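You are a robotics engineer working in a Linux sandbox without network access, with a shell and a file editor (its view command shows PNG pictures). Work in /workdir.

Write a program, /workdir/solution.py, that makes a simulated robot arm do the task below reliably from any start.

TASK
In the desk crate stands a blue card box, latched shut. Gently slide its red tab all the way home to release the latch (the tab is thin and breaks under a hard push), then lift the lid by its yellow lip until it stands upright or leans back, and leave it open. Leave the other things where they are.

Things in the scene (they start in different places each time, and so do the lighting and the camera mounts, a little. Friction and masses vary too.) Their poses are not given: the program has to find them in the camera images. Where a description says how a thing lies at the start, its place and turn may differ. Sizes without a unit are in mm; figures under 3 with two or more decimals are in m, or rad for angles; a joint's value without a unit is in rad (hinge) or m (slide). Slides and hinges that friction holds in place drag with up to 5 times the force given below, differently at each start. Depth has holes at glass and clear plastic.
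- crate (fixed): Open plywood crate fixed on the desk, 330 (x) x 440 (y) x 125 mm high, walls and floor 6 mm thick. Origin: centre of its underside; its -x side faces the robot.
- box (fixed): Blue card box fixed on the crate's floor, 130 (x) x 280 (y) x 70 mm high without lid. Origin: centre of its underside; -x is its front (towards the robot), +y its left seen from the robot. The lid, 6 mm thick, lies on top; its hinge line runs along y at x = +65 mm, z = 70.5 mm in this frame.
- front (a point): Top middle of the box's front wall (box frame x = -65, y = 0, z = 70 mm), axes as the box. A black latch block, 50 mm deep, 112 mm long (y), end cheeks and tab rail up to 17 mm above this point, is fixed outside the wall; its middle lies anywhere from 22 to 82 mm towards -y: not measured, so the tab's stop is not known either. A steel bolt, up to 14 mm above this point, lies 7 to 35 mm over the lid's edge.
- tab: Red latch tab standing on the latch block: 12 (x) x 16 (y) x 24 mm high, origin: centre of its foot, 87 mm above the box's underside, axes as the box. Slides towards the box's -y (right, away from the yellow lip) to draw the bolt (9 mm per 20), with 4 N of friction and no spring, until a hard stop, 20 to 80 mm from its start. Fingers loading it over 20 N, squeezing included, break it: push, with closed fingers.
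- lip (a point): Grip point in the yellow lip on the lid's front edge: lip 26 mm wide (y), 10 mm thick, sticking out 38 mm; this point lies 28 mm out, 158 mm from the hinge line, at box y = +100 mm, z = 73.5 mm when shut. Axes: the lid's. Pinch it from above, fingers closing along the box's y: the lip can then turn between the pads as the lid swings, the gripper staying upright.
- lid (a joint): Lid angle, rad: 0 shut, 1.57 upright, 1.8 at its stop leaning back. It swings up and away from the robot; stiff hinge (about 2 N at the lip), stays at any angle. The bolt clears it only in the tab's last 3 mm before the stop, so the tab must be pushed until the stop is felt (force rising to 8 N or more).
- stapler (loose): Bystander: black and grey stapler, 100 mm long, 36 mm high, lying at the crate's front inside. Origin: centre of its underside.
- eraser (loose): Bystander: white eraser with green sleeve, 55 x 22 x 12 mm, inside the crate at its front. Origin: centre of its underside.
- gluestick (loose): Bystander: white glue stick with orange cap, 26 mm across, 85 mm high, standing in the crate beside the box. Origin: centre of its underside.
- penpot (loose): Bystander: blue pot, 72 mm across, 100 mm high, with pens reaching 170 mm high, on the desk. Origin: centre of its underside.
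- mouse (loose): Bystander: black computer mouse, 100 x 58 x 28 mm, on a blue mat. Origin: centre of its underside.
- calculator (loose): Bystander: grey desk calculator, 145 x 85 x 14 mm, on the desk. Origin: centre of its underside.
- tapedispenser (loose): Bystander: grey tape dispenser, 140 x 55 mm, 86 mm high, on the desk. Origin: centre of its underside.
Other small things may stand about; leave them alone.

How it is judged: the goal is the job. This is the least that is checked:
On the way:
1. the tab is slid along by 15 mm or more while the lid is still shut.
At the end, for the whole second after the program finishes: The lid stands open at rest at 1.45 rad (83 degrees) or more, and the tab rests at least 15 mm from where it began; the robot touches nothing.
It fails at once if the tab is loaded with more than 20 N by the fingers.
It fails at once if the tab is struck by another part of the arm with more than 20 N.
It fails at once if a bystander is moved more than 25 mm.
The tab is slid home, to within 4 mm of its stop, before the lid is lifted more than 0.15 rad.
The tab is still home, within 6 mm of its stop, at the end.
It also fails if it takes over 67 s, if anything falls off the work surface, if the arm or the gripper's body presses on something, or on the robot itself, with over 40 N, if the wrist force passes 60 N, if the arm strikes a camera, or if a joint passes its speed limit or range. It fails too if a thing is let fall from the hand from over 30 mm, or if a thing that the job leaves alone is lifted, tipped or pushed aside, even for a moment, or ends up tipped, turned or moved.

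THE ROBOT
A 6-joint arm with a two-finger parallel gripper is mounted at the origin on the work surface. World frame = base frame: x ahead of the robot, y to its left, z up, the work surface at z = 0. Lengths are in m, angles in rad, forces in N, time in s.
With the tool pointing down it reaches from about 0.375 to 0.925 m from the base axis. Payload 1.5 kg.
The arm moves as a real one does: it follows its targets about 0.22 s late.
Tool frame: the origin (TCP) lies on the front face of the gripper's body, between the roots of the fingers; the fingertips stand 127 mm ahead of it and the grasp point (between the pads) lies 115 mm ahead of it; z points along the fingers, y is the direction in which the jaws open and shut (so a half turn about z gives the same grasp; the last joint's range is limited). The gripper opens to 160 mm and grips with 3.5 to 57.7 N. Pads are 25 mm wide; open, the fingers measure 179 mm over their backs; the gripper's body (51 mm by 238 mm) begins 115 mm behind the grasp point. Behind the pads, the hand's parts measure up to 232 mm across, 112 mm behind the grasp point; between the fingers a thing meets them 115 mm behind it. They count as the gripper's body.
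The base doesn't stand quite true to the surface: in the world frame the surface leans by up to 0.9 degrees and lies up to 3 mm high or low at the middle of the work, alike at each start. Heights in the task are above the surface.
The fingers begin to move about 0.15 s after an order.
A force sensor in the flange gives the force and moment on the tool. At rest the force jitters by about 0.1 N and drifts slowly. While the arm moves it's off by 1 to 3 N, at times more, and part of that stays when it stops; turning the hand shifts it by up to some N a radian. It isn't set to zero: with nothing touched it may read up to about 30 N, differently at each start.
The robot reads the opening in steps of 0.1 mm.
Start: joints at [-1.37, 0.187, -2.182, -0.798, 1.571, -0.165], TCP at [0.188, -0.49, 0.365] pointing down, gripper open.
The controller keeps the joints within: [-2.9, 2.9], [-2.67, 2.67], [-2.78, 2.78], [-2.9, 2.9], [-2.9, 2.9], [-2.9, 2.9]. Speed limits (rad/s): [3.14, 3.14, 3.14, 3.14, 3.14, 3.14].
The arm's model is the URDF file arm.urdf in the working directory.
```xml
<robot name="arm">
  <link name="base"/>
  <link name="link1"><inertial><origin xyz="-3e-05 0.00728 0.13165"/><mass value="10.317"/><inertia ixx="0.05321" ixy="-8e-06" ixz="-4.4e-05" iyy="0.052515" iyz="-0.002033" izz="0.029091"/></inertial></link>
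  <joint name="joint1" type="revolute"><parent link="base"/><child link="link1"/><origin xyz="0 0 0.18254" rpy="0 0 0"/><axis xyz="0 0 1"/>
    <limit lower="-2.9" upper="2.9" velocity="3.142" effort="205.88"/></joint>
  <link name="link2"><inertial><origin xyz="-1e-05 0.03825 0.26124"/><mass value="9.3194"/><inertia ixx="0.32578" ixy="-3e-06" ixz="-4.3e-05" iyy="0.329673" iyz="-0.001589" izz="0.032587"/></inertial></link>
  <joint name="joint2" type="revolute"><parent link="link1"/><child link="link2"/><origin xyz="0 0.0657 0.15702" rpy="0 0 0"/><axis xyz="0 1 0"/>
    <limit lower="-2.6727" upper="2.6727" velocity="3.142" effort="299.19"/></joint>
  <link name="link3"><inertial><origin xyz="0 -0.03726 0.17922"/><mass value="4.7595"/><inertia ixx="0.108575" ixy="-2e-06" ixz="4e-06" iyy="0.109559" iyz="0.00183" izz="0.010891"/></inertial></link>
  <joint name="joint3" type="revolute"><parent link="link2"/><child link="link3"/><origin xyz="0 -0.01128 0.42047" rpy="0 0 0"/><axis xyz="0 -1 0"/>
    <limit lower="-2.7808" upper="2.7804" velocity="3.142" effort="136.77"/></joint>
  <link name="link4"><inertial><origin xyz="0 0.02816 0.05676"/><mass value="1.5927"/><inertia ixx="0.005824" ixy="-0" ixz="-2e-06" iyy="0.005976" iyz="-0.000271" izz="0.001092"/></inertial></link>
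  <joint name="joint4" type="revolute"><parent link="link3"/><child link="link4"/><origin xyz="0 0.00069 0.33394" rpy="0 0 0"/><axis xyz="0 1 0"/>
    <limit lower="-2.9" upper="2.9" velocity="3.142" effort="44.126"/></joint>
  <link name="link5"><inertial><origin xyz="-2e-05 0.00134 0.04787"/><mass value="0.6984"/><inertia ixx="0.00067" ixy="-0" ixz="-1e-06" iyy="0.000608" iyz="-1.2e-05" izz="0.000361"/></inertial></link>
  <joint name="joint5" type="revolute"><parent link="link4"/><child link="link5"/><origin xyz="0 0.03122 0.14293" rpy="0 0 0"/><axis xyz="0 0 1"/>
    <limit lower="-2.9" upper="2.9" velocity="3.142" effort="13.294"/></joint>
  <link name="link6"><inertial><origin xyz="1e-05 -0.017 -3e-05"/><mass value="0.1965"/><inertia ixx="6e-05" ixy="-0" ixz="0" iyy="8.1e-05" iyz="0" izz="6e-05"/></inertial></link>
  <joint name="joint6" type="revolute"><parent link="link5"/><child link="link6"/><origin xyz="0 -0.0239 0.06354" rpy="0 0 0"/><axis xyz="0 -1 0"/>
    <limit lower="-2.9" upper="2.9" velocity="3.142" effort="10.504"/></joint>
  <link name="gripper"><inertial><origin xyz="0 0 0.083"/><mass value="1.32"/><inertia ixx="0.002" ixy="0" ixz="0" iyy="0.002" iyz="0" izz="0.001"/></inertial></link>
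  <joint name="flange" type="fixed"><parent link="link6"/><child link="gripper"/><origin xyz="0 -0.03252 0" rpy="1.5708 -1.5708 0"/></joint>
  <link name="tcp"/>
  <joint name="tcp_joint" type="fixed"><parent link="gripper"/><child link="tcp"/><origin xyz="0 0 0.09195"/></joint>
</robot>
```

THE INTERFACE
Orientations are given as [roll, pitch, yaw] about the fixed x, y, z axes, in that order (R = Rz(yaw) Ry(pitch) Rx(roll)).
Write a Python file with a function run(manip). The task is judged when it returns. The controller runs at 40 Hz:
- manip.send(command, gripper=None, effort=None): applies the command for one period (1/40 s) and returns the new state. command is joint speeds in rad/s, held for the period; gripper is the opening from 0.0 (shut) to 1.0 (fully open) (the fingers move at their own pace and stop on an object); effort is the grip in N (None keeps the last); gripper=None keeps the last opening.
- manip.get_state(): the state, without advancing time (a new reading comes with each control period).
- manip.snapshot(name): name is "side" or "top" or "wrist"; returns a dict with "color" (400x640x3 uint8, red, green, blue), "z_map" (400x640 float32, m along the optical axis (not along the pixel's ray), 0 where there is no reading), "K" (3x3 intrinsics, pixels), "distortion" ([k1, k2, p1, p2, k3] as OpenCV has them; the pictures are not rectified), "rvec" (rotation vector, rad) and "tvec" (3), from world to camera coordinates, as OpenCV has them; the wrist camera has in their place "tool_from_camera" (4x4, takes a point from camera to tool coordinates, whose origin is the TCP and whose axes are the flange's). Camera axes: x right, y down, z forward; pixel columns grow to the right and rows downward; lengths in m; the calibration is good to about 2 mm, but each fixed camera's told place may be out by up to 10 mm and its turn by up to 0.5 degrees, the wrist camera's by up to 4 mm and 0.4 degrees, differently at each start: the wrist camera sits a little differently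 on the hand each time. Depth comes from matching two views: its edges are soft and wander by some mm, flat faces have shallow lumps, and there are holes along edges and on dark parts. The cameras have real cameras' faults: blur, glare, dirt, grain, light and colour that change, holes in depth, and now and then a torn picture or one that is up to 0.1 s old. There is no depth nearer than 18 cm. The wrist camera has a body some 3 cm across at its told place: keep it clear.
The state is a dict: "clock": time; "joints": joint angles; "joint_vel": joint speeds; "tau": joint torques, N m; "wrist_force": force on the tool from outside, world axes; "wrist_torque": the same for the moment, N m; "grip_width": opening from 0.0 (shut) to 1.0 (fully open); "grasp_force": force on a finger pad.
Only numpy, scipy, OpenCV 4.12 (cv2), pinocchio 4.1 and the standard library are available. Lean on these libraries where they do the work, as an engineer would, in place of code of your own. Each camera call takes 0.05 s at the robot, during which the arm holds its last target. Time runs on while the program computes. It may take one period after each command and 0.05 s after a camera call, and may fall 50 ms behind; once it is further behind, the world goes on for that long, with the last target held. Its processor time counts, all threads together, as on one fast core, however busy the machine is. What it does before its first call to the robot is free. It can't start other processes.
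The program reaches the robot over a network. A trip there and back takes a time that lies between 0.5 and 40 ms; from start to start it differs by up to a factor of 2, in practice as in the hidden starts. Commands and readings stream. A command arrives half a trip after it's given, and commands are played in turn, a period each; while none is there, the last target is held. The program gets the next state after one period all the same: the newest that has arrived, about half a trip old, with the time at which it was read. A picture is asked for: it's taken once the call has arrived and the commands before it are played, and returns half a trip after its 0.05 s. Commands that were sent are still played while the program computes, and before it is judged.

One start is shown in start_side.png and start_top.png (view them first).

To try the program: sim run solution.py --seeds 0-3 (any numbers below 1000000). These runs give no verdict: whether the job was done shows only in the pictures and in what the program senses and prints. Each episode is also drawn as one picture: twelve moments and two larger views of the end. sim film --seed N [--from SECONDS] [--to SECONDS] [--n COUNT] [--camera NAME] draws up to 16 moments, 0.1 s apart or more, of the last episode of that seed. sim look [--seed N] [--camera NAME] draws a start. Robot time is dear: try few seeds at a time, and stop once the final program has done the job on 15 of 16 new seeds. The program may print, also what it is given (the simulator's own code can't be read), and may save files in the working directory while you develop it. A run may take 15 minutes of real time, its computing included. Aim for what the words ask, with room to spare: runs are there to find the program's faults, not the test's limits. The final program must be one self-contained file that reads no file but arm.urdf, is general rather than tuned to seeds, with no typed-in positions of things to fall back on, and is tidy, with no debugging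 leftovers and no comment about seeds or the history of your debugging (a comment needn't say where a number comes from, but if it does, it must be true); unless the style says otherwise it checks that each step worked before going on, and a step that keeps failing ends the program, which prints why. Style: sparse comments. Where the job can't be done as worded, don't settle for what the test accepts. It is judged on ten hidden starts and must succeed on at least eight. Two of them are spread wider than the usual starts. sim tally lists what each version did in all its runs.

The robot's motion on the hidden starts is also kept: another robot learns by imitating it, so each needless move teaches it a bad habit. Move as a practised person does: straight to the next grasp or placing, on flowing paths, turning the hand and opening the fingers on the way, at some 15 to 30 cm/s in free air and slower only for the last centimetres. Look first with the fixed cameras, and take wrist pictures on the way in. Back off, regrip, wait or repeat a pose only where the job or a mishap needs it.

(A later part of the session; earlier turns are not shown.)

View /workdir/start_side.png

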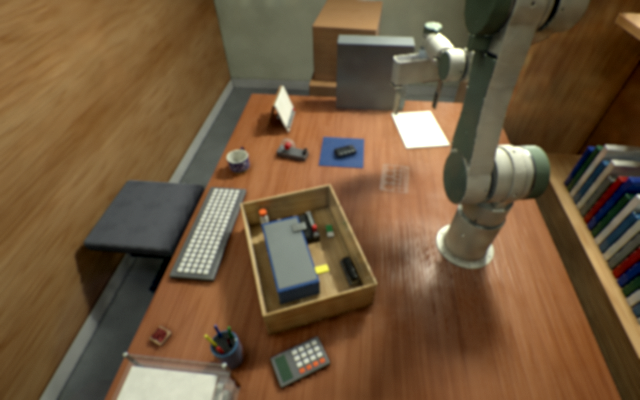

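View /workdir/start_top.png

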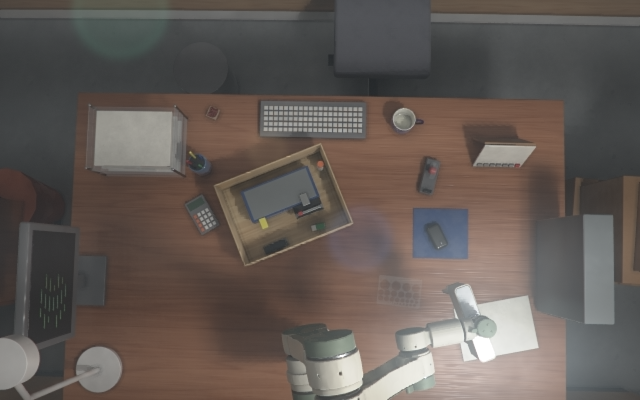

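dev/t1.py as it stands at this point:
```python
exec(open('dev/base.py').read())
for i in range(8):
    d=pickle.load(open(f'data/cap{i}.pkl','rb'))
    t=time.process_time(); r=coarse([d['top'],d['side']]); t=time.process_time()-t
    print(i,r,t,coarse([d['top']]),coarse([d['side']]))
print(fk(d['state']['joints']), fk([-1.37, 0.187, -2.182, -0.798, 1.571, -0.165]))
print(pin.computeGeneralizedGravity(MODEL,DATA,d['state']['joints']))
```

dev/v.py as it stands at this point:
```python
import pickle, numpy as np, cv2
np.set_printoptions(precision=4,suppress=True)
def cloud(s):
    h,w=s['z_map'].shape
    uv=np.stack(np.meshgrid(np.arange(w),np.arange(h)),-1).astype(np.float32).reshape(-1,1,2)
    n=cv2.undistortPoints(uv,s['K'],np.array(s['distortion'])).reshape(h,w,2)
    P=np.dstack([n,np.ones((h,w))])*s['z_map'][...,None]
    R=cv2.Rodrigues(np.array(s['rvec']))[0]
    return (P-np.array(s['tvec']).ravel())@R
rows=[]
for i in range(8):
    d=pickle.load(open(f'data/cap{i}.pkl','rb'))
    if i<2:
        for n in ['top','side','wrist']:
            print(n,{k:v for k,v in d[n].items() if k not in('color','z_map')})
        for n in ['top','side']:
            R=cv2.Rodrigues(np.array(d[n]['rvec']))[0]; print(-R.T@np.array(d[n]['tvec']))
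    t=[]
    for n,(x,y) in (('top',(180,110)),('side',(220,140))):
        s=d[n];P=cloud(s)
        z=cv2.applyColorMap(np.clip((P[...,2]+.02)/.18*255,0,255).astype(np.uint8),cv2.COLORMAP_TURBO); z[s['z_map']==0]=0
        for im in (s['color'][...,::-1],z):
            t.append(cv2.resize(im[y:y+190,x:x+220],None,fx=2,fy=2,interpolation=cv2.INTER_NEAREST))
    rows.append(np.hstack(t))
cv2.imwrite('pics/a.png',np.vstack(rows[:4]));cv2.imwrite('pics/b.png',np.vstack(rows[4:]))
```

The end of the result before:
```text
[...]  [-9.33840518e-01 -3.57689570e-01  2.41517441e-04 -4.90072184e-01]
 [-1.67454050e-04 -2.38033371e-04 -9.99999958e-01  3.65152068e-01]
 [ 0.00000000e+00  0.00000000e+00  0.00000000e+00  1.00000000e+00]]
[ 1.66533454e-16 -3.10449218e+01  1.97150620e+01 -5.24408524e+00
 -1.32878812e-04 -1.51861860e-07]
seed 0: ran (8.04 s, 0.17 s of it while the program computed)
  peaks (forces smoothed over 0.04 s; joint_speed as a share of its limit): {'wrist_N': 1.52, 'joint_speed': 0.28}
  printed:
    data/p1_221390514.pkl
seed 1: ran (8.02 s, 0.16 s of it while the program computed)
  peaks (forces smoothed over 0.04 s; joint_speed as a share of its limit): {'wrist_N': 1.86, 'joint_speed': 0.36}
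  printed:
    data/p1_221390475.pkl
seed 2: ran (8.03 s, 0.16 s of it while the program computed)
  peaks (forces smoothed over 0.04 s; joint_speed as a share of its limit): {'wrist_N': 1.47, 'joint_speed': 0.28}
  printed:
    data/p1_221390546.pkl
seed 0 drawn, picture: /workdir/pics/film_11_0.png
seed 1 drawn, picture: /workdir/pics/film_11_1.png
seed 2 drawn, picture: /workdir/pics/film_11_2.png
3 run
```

```bash
cd /workdir; mv data/p1_221390514.pkl data/p1_0.pkl; mv data/p1_221390475.pkl data/p1_1.pkl; mv data/p1_221390546.pkl data/p1_2.pkl
cat > dev/v2.py <<'E'
exec(open('dev/base.py').read())
np.set_printoptions(precision=4,suppress=True,linewidth=200)
rows=[]
for i in range(3):
    d=pickle.load(open(f'data/p1_{i}.pkl','rb'))
    for tag,a,s,b,n in d['shots']: print(tag,a['clock'],b['clock'],d['log'][n][1]['clock'] if n<len(d['log']) else 0,d['log'][n+1][1]['clock'] if n<len(d['log']) else 0, list(s))
    rows.append(np.hstack([d['shots'][k][2]['color'][...,::-1] for k in (2,4,6)]))
    z=[]
    for k in (2,4,6):
        tag,a,s,b,n=d['shots'][k]; T=fk(b['joints'])@s['tool_from_camera']
        P=(rays(s)*s['z_map'][...,None])@T[:3,:3].T+T[:3,3]
        im=cv2.applyColorMap(np.clip((P[...,2]-.06)/.07*255,0,255).astype(np.uint8),cv2.COLORMAP_TURBO); im[s['z_map']==0]=0; z.append(im)
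    rows.append(np.hstack(z))
cv2.imwrite('pics/a.png',np.vstack(rows[:4]));cv2.imwrite('pics/b.png',np.vstack(rows[4:]))
for qt,st in d['log'][::6]:
    a,b=fk(qt),fk(st['joints'])
    print('%.3f'%st['clock'],st['joints']-qt,(a@[0,0,.127,1])[:3],((b-a)@[0,0,.127,1])[:3],st['wrist_force'].round(2),round(st['grip_width'],3),round(st['grasp_force'],1))
E
python3 dev/v2.py; python3 -c "import matplotlib"
```

View /workdir/pics/a.png

```text
start 0.275 0.325 0.35 0.375 ['color', 'z_map', 'K', 'distortion', 'tool_from_camera']
mv 2.325 2.375 2.4 2.425 ['color', 'z_map', 'K', 'distortion', 'tool_from_camera']
mv 2.75 2.8083 2.8333 2.8583 ['color', 'z_map', 'K', 'distortion', 'tool_from_camera']
mv 3.0583 3.1083 3.1333 3.1583 ['color', 'z_map', 'K', 'distortion', 'tool_from_camera']
s24 4.0583 4.1083 4.1333 4.1583 ['color', 'z_map', 'K', 'distortion', 'tool_from_camera']
s18 5.4833 5.5333 5.5583 5.5833 ['color', 'z_map', 'K', 'distortion', 'tool_from_camera']
s14 6.6833 6.7417 0 0 ['color', 'z_map', 'K', 'distortion', 'tool_from_camera']
start 0.2583 0.3167 0.3417 0.3667 ['color', 'z_map', 'K', 'distortion', 'tool_from_camera']
mv 2.3167 2.3667 2.3917 2.4167 ['color', 'z_map', 'K', 'distortion', 'tool_from_camera']
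mv 2.7417 2.7917 2.8167 2.8417 ['color', 'z_map', 'K', 'distortion', 'tool_from_camera']
mv 3.0417 3.0917 3.1167 3.1417 ['color', 'z_map', 'K', 'distortion', 'tool_from_camera']
s24 4.0417 4.1 4.125 4.15 ['color', 'z_map', 'K', 'distortion', 'tool_from_camera']
s18 5.475 5.525 5.55 5.575 ['color', 'z_map', 'K', 'distortion', 'tool_from_camera']
s14 6.675 6.725 0 0 ['color', 'z_map', 'K', 'distortion', 'tool_from_camera']
start 0.2667 0.3167 0.3417 0.3667 ['color', 'z_map', 'K', 'distortion', 'tool_from_camera']
mv 2.3167 2.3667 2.3917 2.4167 ['color', 'z_map', 'K', 'distortion', 'tool_from_camera']
mv 2.7417 2.8 2.825 2.85 ['color', 'z_map', 'K', 'distortion', 'tool_from_camera']
mv 3.05 3.1 3.125 3.15 ['color', 'z_map', 'K', 'distortion', 'tool_from_camera']
s24 4.05 4.1 4.125 4.15 ['color', 'z_map', 'K', 'distortion', 'tool_from_camera']
s18 5.475 5.5333 5.5583 5.5833 ['color', 'z_map', 'K', 'distortion', 'tool_from_camera']
s14 6.6833 6.7333 0 0 ['color', 'z_map', 'K', 'distortion', 'tool_from_camera']
0.342 [ 0.  0. -0. -0. -0. -0.] [ 0.1873 -0.4882  0.2343] [ 0.  0. -0.] [-0.4  -1.94 -7.71] 1.0 0.0
0.492 [-0.0012  0.0015  0.0019  0.0005 -0.      0.0002] [ 0.1877 -0.4872  0.2343] [-0.0004 -0.0009 -0.    ] [-0.19 -2.1  -7.61] 0.991 0.0
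0.642 [-0.0069  0.0067  0.0108  0.0017 -0.0001  0.0011] [ 0.1899 -0.4827  0.2344] [-0.0025 -0.0056  0.0009] [-0.2  -1.6  -8.01] 0.832 0.0
0.792 [-0.0156  0.0141  0.0238  0.0019 -0.0002  0.002 ] [ 0.1949 -0.4725  0.2345] [-0.0053 -0.0131  0.0028] [-0.56 -2.9  -7.25] 0.643 0.0
0.942 [-0.0277  0.0258  0.0391  0.004  -0.0004  0.0024] [ 0.2031 -0.4555  0.2347] [-0.0092 -0.0216  0.0033] [-1.04 -2.67 -7.41] 0.452 0.0
1.092 [-0.0433  0.0392  0.0548  0.0053 -0.0006  0.0011] [ 0.2149 -0.4311  0.2349] [-0.0136 -0.0313  0.0036] [-0.37 -3.08 -7.15] 0.262 0.0
1.242 [-0.0621  0.0522  0.0669  0.0043 -0.0005 -0.0034] [ 0.23   -0.3998  0.2353] [-0.0178 -0.0409  0.0037] [-0.35 -2.   -7.51] 0.072 0.0
1.392 [-0.0844  0.0621  0.0731  0.0003 -0.0005 -0.0126] [ 0.2482 -0.3623  0.2357] [-0.0217 -0.0498  0.0037] [-0.14 -3.41 -9.2 ] 0.003 0.0
1.542 [-0.1096  0.0665  0.0714 -0.006  -0.0005 -0.0261] [ 0.2687 -0.3199  0.2362] [-0.0248 -0.0574  0.0039] [-0.58 -1.52 -9.38] 0.003 0.0
1.692 [-0.1357  0.0626  0.0615 -0.0134 -0.0005 -0.0436] [ 0.2908 -0.2741  0.2367] [-0.0268 -0.0632  0.0041] [-0.02 -2.72 -8.8 ] 0.003 0.0
1.842 [-0.1593  0.0486  0.0452 -0.0175 -0.0003 -0.0622] [ 0.3137 -0.2268  0.2372] [-0.0276 -0.0667  0.0044] [ 1.4  -1.74 -8.41] 0.003 0.0
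1.992 [-0.1756  0.0257  0.0248 -0.0155 -0.0001 -0.0775] [ 0.3365 -0.1797  0.2378] [-0.0275 -0.0674  0.0044] [-1.96 -0.68 -8.8 ] 0.003 0.0
2.142 [-0.1803 -0.0013  0.0042 -0.0099  0.0002 -0.0854] [ 0.3582 -0.1349  0.2383] [-0.0264 -0.0655  0.0044] [-0.29 -1.7  -7.46] 0.003 0.0
2.292 [-0.1717 -0.0255 -0.014  -0.0041  0.0006 -0.0838] [ 0.378  -0.0939  0.2387] [-0.0243 -0.0609  0.0044] [ 1.83 -0.93 -8.43] 0.003 0.0
2.492 [-0.1266 -0.0396 -0.0261  0.0004  0.0012 -0.0627] [ 0.3952 -0.0584  0.2391] [-0.0189 -0.0446  0.0037] [-0.69 -1.05 -7.83] 0.003 0.0
2.642 [-0.1168 -0.0479 -0.0341  0.0007  0.0015 -0.056 ] [ 0.4092 -0.0293  0.2395] [-0.0181 -0.042   0.0038] [-0.3  -1.67 -8.32] 0.003 0.0
2.850 [-0.0662 -0.037  -0.0262 -0.0022  0.0022 -0.0321] [ 0.4198 -0.0074  0.2397] [-0.0102 -0.0245  0.004 ] [-0.43  0.7  -8.04] 0.003 0.0
3.000 [-0.055  -0.0357 -0.0263 -0.0032  0.0014 -0.0256] [0.4269 0.0073 0.2399] [-0.0092 -0.0209  0.0039] [ 0.22 -1.44 -7.07] 0.003 0.0
3.200 [-0.0284 -0.0221 -0.0147 -0.0049  0.0007 -0.0129] [0.4309 0.0154 0.24  ] [-0.0037 -0.0113  0.0039] [-0.41 -1.24 -7.26] 0.003 0.0
3.350 [-0.0165 -0.0146 -0.0087 -0.0053  0.0003 -0.0072] [0.4323 0.0185 0.24  ] [-0.0013 -0.0068  0.0035] [ 0.76 -1.51 -7.17] 0.003 0.0
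3.500 [-0.0063 -0.0088 -0.0033 -0.0056  0.0001 -0.0027] [0.4325 0.0188 0.24  ] [ 0.0008 -0.0028  0.0035] [-0.03 -1.14 -7.36] 0.003 0.0
3.650 [-0.0021 -0.0066 -0.0012 -0.0057  0.     -0.0008] [0.4325 0.0188 0.24  ] [ 0.0016 -0.0012  0.0035] [-0.09 -1.46 -7.6 ] 0.003 0.0
3.800 [-0.0008 -0.006  -0.0005 -0.0057 -0.0001 -0.0002] [0.4325 0.0188 0.24  ] [ 0.0019 -0.0007  0.0035] [-0.   -1.12 -7.06] 0.003 0.0
3.950 [-0.0004 -0.0057 -0.0002 -0.0057 -0.     -0.0001] [0.4325 0.0188 0.24  ] [ 0.002  -0.0005  0.0035] [-0.13 -1.03 -7.01] 0.003 0.0
4.150 [-0.     -0.0058  0.0003 -0.0052 -0.0001 -0.0001] [0.4325 0.0188 0.2399] [ 0.0021 -0.0004  0.0037] [-0.22 -1.02 -7.18] 0.003 0.0
4.300 [-0.0012 -0.017   0.0158  0.0201 -0.0001 -0.0012] [0.4306 0.0197 0.2338] [ 0.0044 -0.0012  0.0099] [ 0.23 -1.39 -7.37] 0.003 0.0
4.450 [-0.0037 -0.0446  0.0467  0.0753 -0.0001 -0.0038] [0.4255 0.0221 0.217 ] [ 0.0092 -0.003   0.0227] [ 0.41 -0.15 -6.58] 0.003 0.0
4.600 [-0.0055 -0.0692  0.0626  0.1176 -0.     -0.0056] [0.4194 0.0249 0.1965] [ 0.011  -0.004   0.0292] [ 0.41 -1.08 -6.8 ] 0.003 0.0
4.750 [-0.0047 -0.0653  0.0513  0.1049 -0.0001 -0.0049] [0.4153 0.0268 0.1829] [ 0.0096 -0.0034  0.0243] [ 0.26 -0.75 -7.75] 0.003 0.0
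4.900 [-0.0022 -0.0325  0.0236  0.048  -0.0001 -0.0024] [0.4144 0.0273 0.18  ] [ 0.0053 -0.0017  0.0118] [-0.37 -1.03 -8.43] 0.003 0.0
5.050 [-0.0006 -0.0125  0.0082  0.0118 -0.     -0.0008] [0.4144 0.0273 0.18  ] [ 0.0034 -0.0008  0.0055] [-0.63 -0.62 -8.02] 0.003 0.0
5.200 [-0.0001 -0.0082  0.0034 -0.0008 -0.     -0.0003] [0.4144 0.0273 0.18  ] [ 0.0034 -0.0005  0.0047] [ 0.02 -0.45 -7.99] 0.003 0.0
5.350 [ 0.0001 -0.0069  0.0014 -0.0043 -0.0001 -0.0001] [0.4144 0.0273 0.18  ] [ 0.003  -0.0004  0.0042] [-0.23 -0.72 -7.28] 0.003 0.0
5.558 [ 0.0001 -0.0062  0.0005 -0.0053 -0.0001 -0.    ] [0.4144 0.0273 0.18  ] [ 0.0027 -0.0004  0.0038] [-0.44 -0.6  -7.06] 0.003 0.0
5.708 [ 0.0002 -0.0315  0.0097  0.0287 -0.0001 -0.    ] [0.4144 0.0273 0.1732] [ 0.0028 -0.0003  0.0103] [ 0.2  -1.05 -6.74] 0.003 0.0
5.858 [ 0.0004 -0.0863  0.0265  0.097  -0.      0.    ] [0.4144 0.0273 0.1552] [ 0.0038 -0.0004  0.0237] [-0.5  -1.96 -6.43] 0.003 0.0
6.008 [ 0.0002 -0.0892  0.0244  0.1005 -0.0001 -0.    ] [0.4144 0.0273 0.1416] [ 0.0035 -0.0004  0.0229] [-0.31 -0.93 -7.68] 0.003 0.0
6.158 [ 0.     -0.0378  0.0103  0.0407 -0.0001 -0.    ] [0.4144 0.0273 0.14  ] [ 0.0023 -0.0003  0.0099] [ 0.03 -0.46 -8.15] 0.003 0.0
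6.308 [ 0.0002 -0.0137  0.0038  0.0089 -0.     -0.    ] [0.4144 0.0273 0.14  ] [ 0.0025 -0.0003  0.0048] [ 0.07 -0.89 -8.2 ] 0.003 0.0
6.458 [ 0.0002 -0.0089  0.0017 -0.0016 -0.0001 -0.    ] [0.4144 0.0273 0.14  ] [ 0.0032 -0.0004  0.0045] [-0.22 -1.14 -7.57] 0.003 0.0
6.608 [ 0.0002 -0.0074  0.0007 -0.0046 -0.0001  0.    ] [0.4144 0.0273 0.14  ] [ 0.0031 -0.0004  0.0042] [-0.04 -1.3  -8.16] 0.003 0.0
Traceback (most recent call last):
  File "<string>", line 1, in <module>
    import matplotlib
ModuleNotFoundError: No module named 'matplotlib'
```

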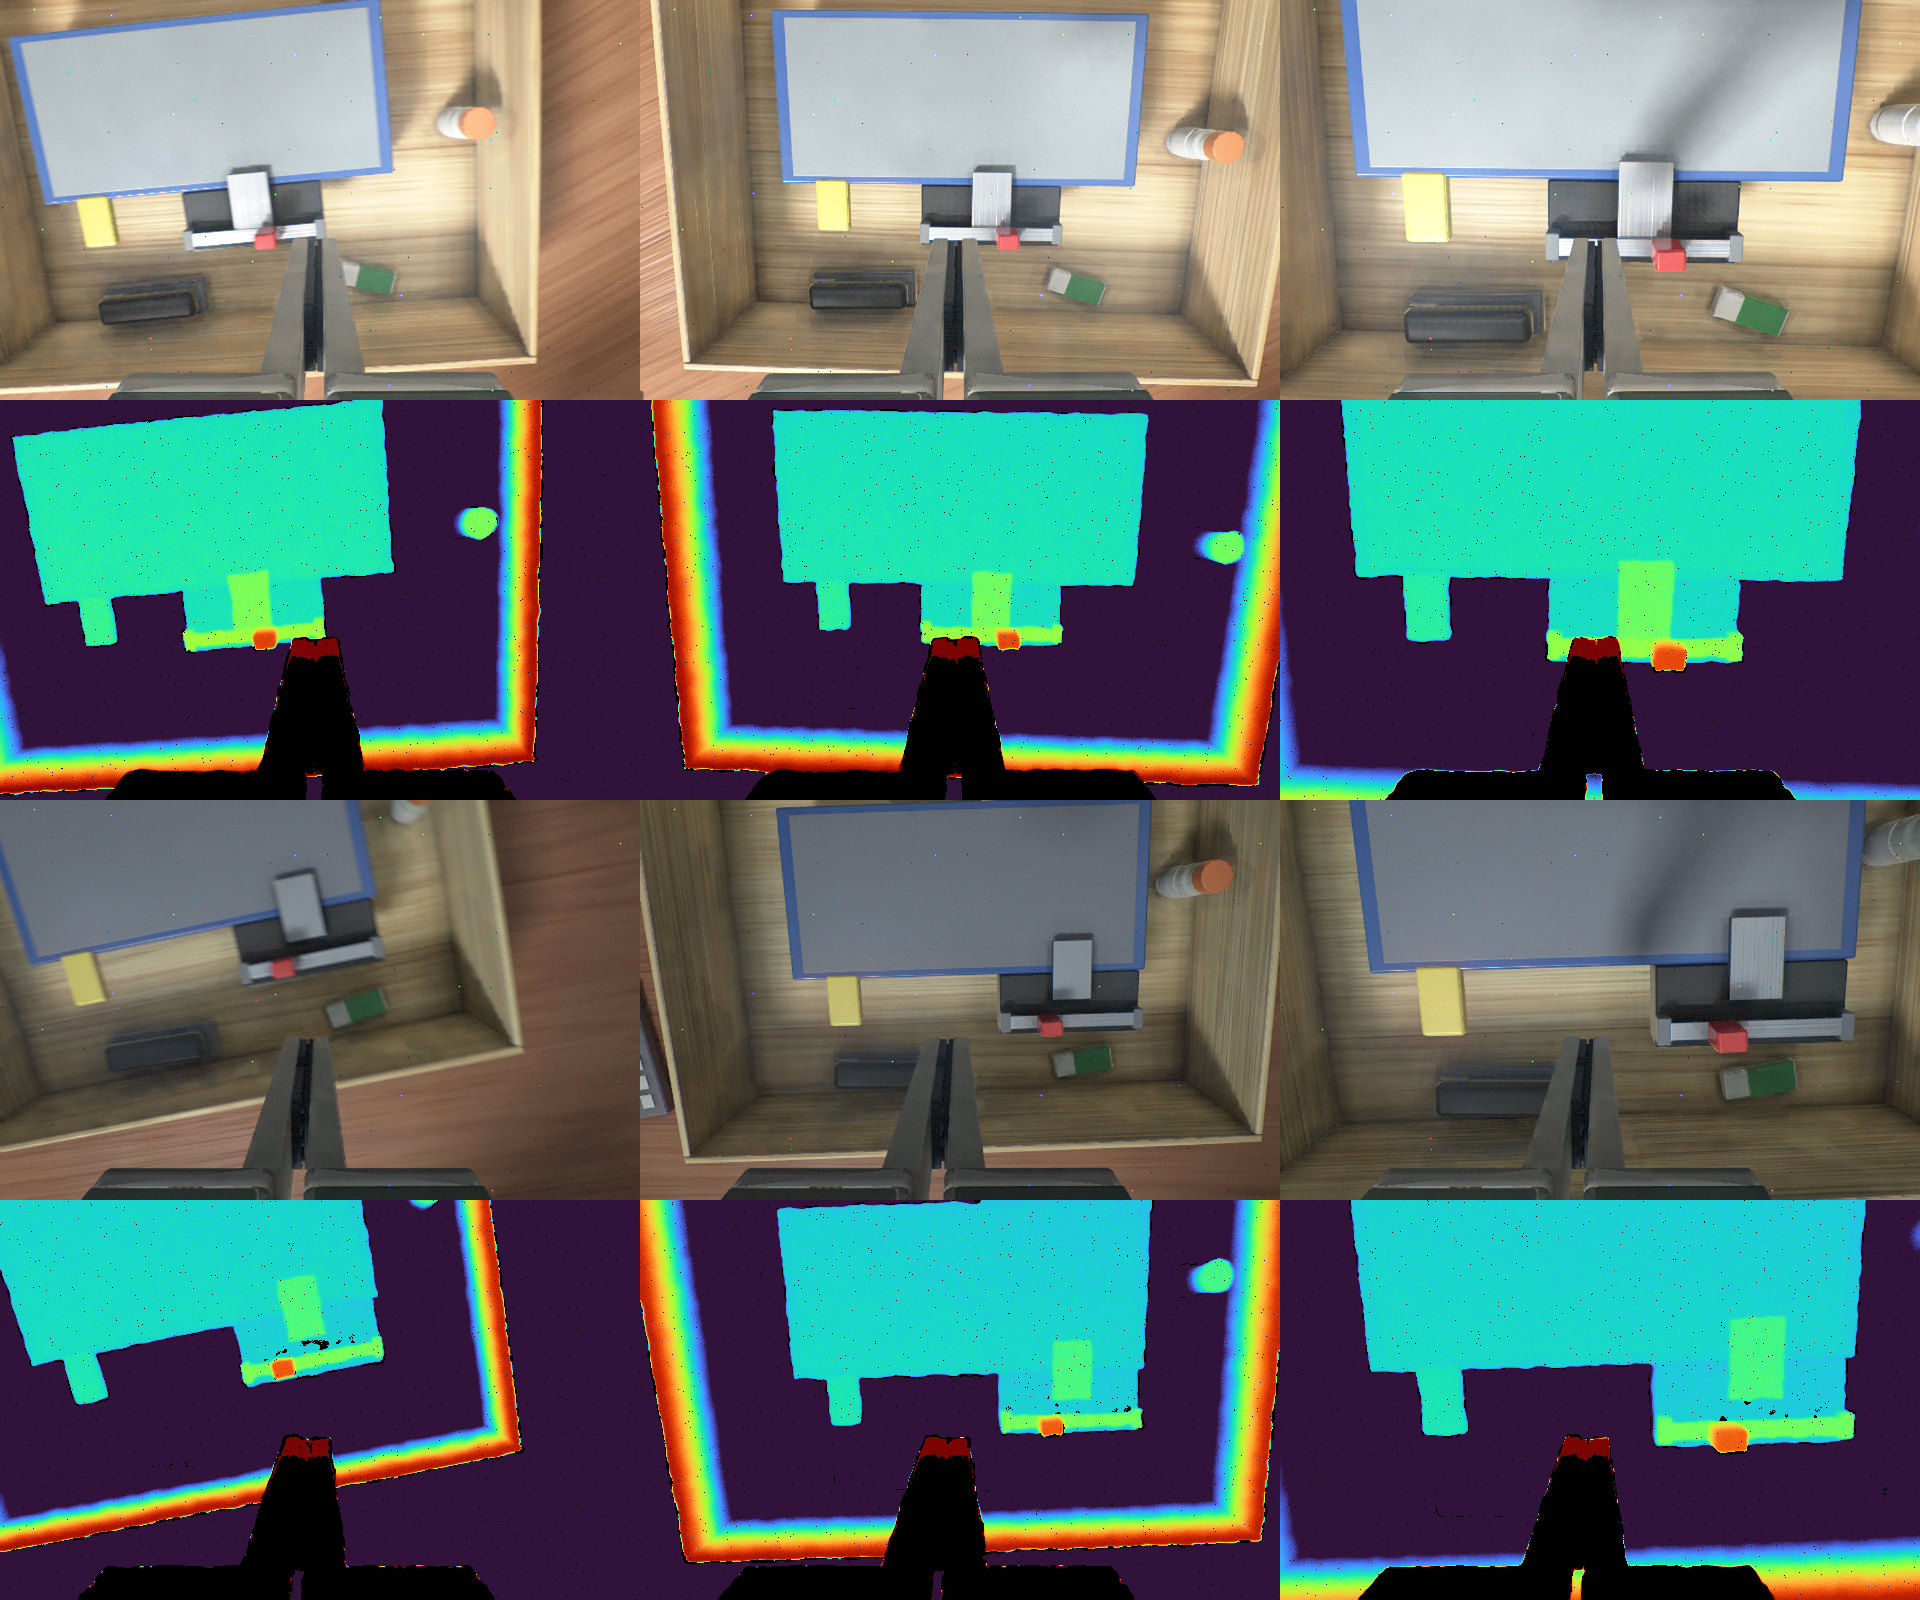

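```bash
cd /workdir; cat > dev/id.py <<'E'
exec(open('dev/base.py').read())
from scipy.optimize import least_squares
from scipy.signal import lsim, lfilter
np.set_printoptions(precision=4,suppress=True,linewidth=200)
for i in range(3):
    d=pickle.load(open(f'data/p1_{i}.pkl','rb'))
    t=np.array([s['clock'] for _,s in d['log']]); QT=np.array([q for q,_ in d['log']]); Q=np.array([s['joints'] for _,s in d['log']])
    tt=np.arange(t[0]-.025,t[-1],.001)
    kt=np.ravel(np.c_[t-.025+1e-6,t]); 
    for j in (0,1,2,3,5):
        kq=np.ravel(np.c_[np.r_[QT[0,j],QT[:-1,j]],QT[:,j]])
        def f(x):
            u=np.interp(tt-x[0],kt,kq)-kq[0]
            for tau in x[1:3]:
                a=np.exp(-.001/tau); u=lfilter([1-a],[1,-a],u)
            return np.interp(t,tt,u)+kq[0]-Q[:,j]
        g=lambda x:(f(x)+x[3])[60:]
        r=least_squares(g,[.05,.1,.04,0],bounds=([-.05,.001,.001,-1],[1,1,1,1]))
        print(i,j,r.x,r.fun.std()); 
        if j in(1,3): print(-f(r.x)[:120:4]*1e3)
print(np.array([s['joints'] for _,s in d['log']][:12]))
print(np.array([s['tau'] for _,s in d['log']][:40:2]))
E
python3 dev/id.py
```

```text
0 0 [ 0.04    0.0978  0.0705 -0.    ] 0.00031747721922815574
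0 1 [ 0.0533  0.0752  0.0752 -0.0071] 0.0020458107575266533
[  0.0294   0.0261   0.1872  -0.6033  -2.8057  -4.2774  -5.1522  -5.656   -5.9339  -6.0324  -6.0508  -6.0534  -6.1653  -6.3195  -6.5354  -6.8951  -7.2681  -7.7536  -8.3307  -9.4122 -11.2607 -11.4702
 -11.5458 -11.6662 -11.832  -11.484  -10.9528  -8.4748  -7.3092  -6.7253]
0 2 [ 0.0956  0.1232  0.001  -0.0005] 0.0010697536641548842
0 3 [ 0.0296  0.1297  0.0542 -0.0062] 0.0006375482379239818
[ 0.0065 -0.0073  0.094  -0.5912 -3.154  -3.863  -4.6921 -5.1921 -5.4762 -5.662  -5.7592 -5.7485 -5.7319 -5.6878 -6.539  -7.7316 -7.5363 -7.5104 -7.4644 -7.3264 -5.5146 -5.5544 -5.4986 -5.5996
 -5.6499 -5.5846 -5.8959 -6.6558 -6.908  -6.5018]
0 5 [0.0213 0.1212 0.0693 0.    ] 4.266394651383608e-05
1 0 [0.0384 0.0853 0.0853 0.    ] 0.0003493663266813134
1 1 [ 0.108   0.1078  0.0012 -0.0059] 0.001816698171713306
[ -0.0105   0.0203   0.0815  -1.1908  -3.7494  -5.7276  -7.253   -8.4321  -9.3927 -10.0771 -10.5438 -10.8122 -10.909  -10.6716 -10.1693  -9.3365  -8.4192  -8.3713  -8.2777  -7.9848  -7.8945  -8.5438
  -7.2237  -7.3401  -8.2377  -7.6381  -7.4296  -7.1596  -6.1704  -6.2032]
1 2 [ 0.0937  0.1237  0.001  -0.0003] 0.0007526277239219688
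1 3 [ 0.0283  0.1276  0.0581 -0.0062] 0.0006278685298279487
[ 0.0176 -0.0087  0.1892 -0.9108 -3.239  -4.0232 -4.7768 -5.2639 -5.5782 -5.6079 -5.6151 -5.5809 -5.5543 -6.9671 -7.4501 -7.2923 -7.2684 -6.4868 -5.0886 -5.4287 -5.4551 -6.187  -7.3398 -7.2834
 -7.3196 -7.1856 -6.8451 -6.3344 -5.8152 -5.8121]
1 5 [ 0.0409  0.1388  0.0341 -0.0001] 0.00018072950476084485
2 0 [0.04   0.1    0.0686 0.    ] 0.0002999131360086914
2 1 [ 0.0517  0.0755  0.0755 -0.0073] 0.0021606160601413513
[  0.0176   0.0154   0.1936  -0.6057  -2.7194  -4.173   -5.0287  -5.4776  -5.6959  -5.751   -5.732   -5.717   -5.7993  -5.8918  -6.1694  -6.5198  -6.9806  -7.5917  -8.231   -8.9222 -11.2849 -11.835
 -12.0763 -12.3185 -12.5723 -12.2451 -12.0293  -9.4712  -7.876   -7.0081]
2 2 [ 0.0947  0.1234  0.001  -0.0006] 0.0012374126567257667
2 3 [ 0.0221  0.1201  0.0689 -0.006 ] 0.0005544589612515269
[-0.0218 -0.0195  0.1051 -0.6005 -3.1178 -3.8911 -4.6423 -5.1383 -5.4182 -5.5995 -5.6388 -5.6377 -5.6972 -5.8753 -7.6296 -7.6263 -7.4895 -7.4749 -7.4411 -7.4196 -5.9183 -5.382  -5.475  -5.5196
 -5.5978 -5.4852 -5.4778 -5.76   -5.6125 -5.7046]
2 5 [0.0251 0.127  0.061  0.    ] 7.593851869389294e-05
[[-1.3703  0.1925 -2.1815 -0.792   1.5708 -0.1652]
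 [-1.3703  0.1925 -2.1815 -0.792   1.5708 -0.1652]
 [-1.3703  0.1925 -2.1815 -0.7919  1.5708 -0.1652]
 [-1.3703  0.1925 -2.1815 -0.792   1.5708 -0.1652]
 [-1.3703  0.1925 -2.1815 -0.792   1.5708 -0.1652]
 [-1.3703  0.1925 -2.1815 -0.792   1.5708 -0.1652]
 [-1.3703  0.1925 -2.1815 -0.792   1.5708 -0.1652]
 [-1.3703  0.1925 -2.1815 -0.792   1.5708 -0.1652]
 [-1.3703  0.1925 -2.1815 -0.7919  1.5708 -0.1652]
 [-1.3703  0.1924 -2.1815 -0.7919  1.5708 -0.1652]
 [-1.3704  0.192  -2.1817 -0.7919  1.5708 -0.1652]
 [-1.3703  0.1914 -2.1818 -0.7923  1.5707 -0.1652]]
[[  0.3731 -32.0032  21.5046  -4.9699   0.0142  -0.0014]
 [  0.3864 -32.0306  21.5033  -4.958    0.0009   0.012 ]
 [  0.5616 -32.2798  21.3702  -4.9684   0.0079  -0.0084]
 [  1.1617 -33.2044  20.9336  -5.0055   0.0188  -0.0088]
 [  2.5891 -36.8471  19.8141  -5.5506   0.0123  -0.0223]
 [  4.5105 -38.1455  17.6966  -6.2112   0.0114  -0.0485]
 [  5.1164 -37.8988  16.9616  -6.064    0.0276  -0.1185]
 [  5.1028 -36.6784  16.2577  -5.7246   0.0268  -0.1322]
 [  5.2003 -36.1904  16.2092  -5.756    0.0582  -0.1369]
 [  5.4171 -36.6285  16.4898  -5.9011   0.0602  -0.1417]
 [  5.5779 -36.9191  16.5795  -5.9291   0.0934  -0.1366]
 [  5.8087 -37.0915  16.4215  -5.9142   0.1067  -0.1369]
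 [  6.044  -37.0833  16.2442  -5.9061   0.1317  -0.1242]
 [  6.2572 -36.9272  16.1107  -5.9091   0.1703  -0.1395]
 [  6.4701 -36.6429  16.0476  -5.9057   0.1947  -0.1295]
 [  6.6621 -36.204   16.0658  -5.9028   0.2457  -0.135 ]
 [  6.8842 -35.6188  16.1124  -5.898    0.228   -0.1387]
 [  7.04   -34.8995  16.1731  -5.8995   0.2104  -0.1436]
 [  7.2282 -34.0177  16.2627  -5.8757   0.2126  -0.0697]
 [  7.2798 -33.0404  16.4287  -5.8781   0.2098   0.1559]]
```

```bash
cd /workdir; cat > dev/f.py <<'E'
exec(open('dev/base.py').read())
np.set_printoptions(precision=1,suppress=True,linewidth=200)
ims=[]
for i in range(3):
    d=pickle.load(open(f'data/p1_{i}.pkl','rb'))
    for tag,a,s,b,n in d['shots'][1:]:
        T=s['tool_from_camera']; P=(rays(s)*s['z_map'][...,None])[s['z_map']>0]@T[:3,:3].T+T[:3,3]
        F=P[(P[:,2]<.135)&(P[:,2]>.09)&(abs(P[:,1])<.025)&(abs(P[:,0])<.03)]*1e3
        print(i,tag,len(F),[np.percentile(F[:,k],[3,50,97]) for k in range(3)])
    im=np.zeros((400,800,3),np.uint8)
    for p in F:
        cv2.circle(im,(int(200+p[1]*8),int((p[2]-100)*8)),1,(0,255,0));cv2.circle(im,(int(600+p[0]*8),int((p[2]-100)*8)),1,(0,255,255))
    cv2.line(im,(0,216),(800,216),(255,0,0));cv2.line(im,(200,0),(200,400),(255,0,0));cv2.line(im,(700,0),(700,400),(255,0,0))
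    ims.append(np.hstack([im,cv2.resize(s['color'][220:320,260:360,::-1],None,fx=4,fy=4)]))
cv2.imwrite('pics/a.png',np.vstack(ims))
q=np.array([-1.37, 0.187, -2.182, -0.798, 1.571, -0.165])
np.set_printoptions(precision=2)
for r in (.45,.4,.37,.34,.31,.28):
    for z in (.23,.1,.065):
        q=ik(q,np.array([r*.36,-r*.93,z]),down(-1.2));print(r,z,q)
E
python3 dev/f.py
```

View /workdir/pics/a.png

```text
0 mv 877 [array([ 1.1, 10.5, 11.4]), array([-8.9,  1.5, 11.4]), array([100.1, 110.3, 129. ])]
0 mv 802 [array([-5.6, 10.4, 11.3]), array([-10.2,   1.1,  11.8]), array([100.1, 110.5, 128.9])]
0 mv 801 [array([ 0.8, 10.6, 11.3]), array([-9.2,  1.5, 11.3]), array([100.3, 110.4, 128.2])]
0 s24 802 [array([-2.2, 10.5, 11.3]), array([-8.3,  1.8, 11.6]), array([100.1, 109.7, 127.7])]
0 s18 831 [array([ 3. , 10.4, 11.3]), array([-8.2,  1.6, 12. ]), array([100.4, 110.7, 129.1])]
0 s14 878 [array([-2.2, 10.4, 11.4]), array([-8.5,  1.9, 12.3]), array([100.2, 110.6, 129.2])]
1 mv 767 [array([ 1.4, 10.8, 11.6]), array([-11.9,  -2.6,   7.5]), array([100.3, 110. , 128.7])]
1 mv 757 [array([ 1.3, 10.9, 11.6]), array([-13.8,  -3. ,   7.1]), array([100.1, 109.7, 128. ])]
1 mv 700 [array([ 2.9, 11. , 11.8]), array([-11.4,  -2.9,   7.9]), array([100.3, 109.8, 126.5])]
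1 s24 778 [array([-1.1, 11. , 11.7]), array([-13.7,  -2.7,   7.5]), array([100.2, 110.2, 129. ])]
1 s18 769 [array([ 0.3, 10.9, 11.9]), array([-12.4,  -2.7,   7.1]), array([100.5, 110.2, 128.5])]
1 s14 846 [array([-0.9, 11. , 11.7]), array([-13.2,  -2.7,   7.9]), array([100.2, 110.3, 127.7])]
2 mv 875 [array([-1.8, 10. , 10.7]), array([-9. ,  1.3, 12. ]), array([100.2, 110.7, 129.2])]
2 mv 848 [array([ 1.4,  9.8, 10.6]), array([-8.9,  1.1, 10.9]), array([100.5, 111. , 128.3])]
2 mv 869 [array([ 0.9,  9.9, 10.7]), array([-8.8,  1.1, 10.6]), array([100. , 110.8, 130.2])]
2 s24 889 [array([ 0. , 10. , 10.8]), array([-9. ,  1.4, 11.2]), array([100.2, 110.5, 127.8])]
2 s18 917 [array([ 2.9,  9.9, 10.8]), array([-9. ,  1.1, 11.1]), array([100.3, 111.1, 128.1])]
2 s14 920 [array([ 0.3, 10. , 10.9]), array([-9.3,  1.2, 11.4]), array([100.2, 111.5, 129. ])]
0.45 0.23 [-1.4   0.04 -2.39 -0.87  1.57 -0.2 ]
0.45 0.1 [-1.4   0.5  -2.55 -1.48  1.57 -0.2 ]
0.45 0.065 [-1.4   0.65 -2.55 -1.64  1.57 -0.2 ]
0.4 0.23 [-1.42 -0.08 -2.51 -0.86  1.57 -0.22]
0.4 0.1 [-1.42  0.5  -2.7  -1.63  1.57 -0.22]
0.4 0.065 [-1.42  0.69 -2.71 -1.83  1.57 -0.22]
0.37 0.23 [-1.44 -0.17 -2.58 -0.84  1.57 -0.24]
0.37 0.1 [-1.44  0.52 -2.79 -1.74  1.57 -0.24]
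0.37 0.065 [-1.44  0.76 -2.81 -1.99  1.57 -0.24]
0.34 0.23 [-1.46 -0.27 -2.64 -0.8   1.57 -0.26]
0.34 0.1 [-1.46  0.58 -2.89 -1.91  1.57 -0.26]
0.34 0.065 [-1.46  0.89 -2.91 -2.24  1.57 -0.26]
0.31 0.23 [-1.48 -0.38 -2.69 -0.74  1.57 -0.28]
0.31 0.1 [-1.48  1.61 -3.26 -3.3   1.57 -0.28]
0.31 0.065 [-1.48  1.82 -3.21 -3.46  1.57 -0.28]
0.28 0.23 [-1.52 -0.52 -2.73 -0.64  1.57 -0.32]
0.28 0.1 [-1.52  3.22 -3.46 -5.11  1.57 -0.32]
0.28 0.065 [-1.52  4.42 -3.4  -6.26  1.57 -0.32]
```

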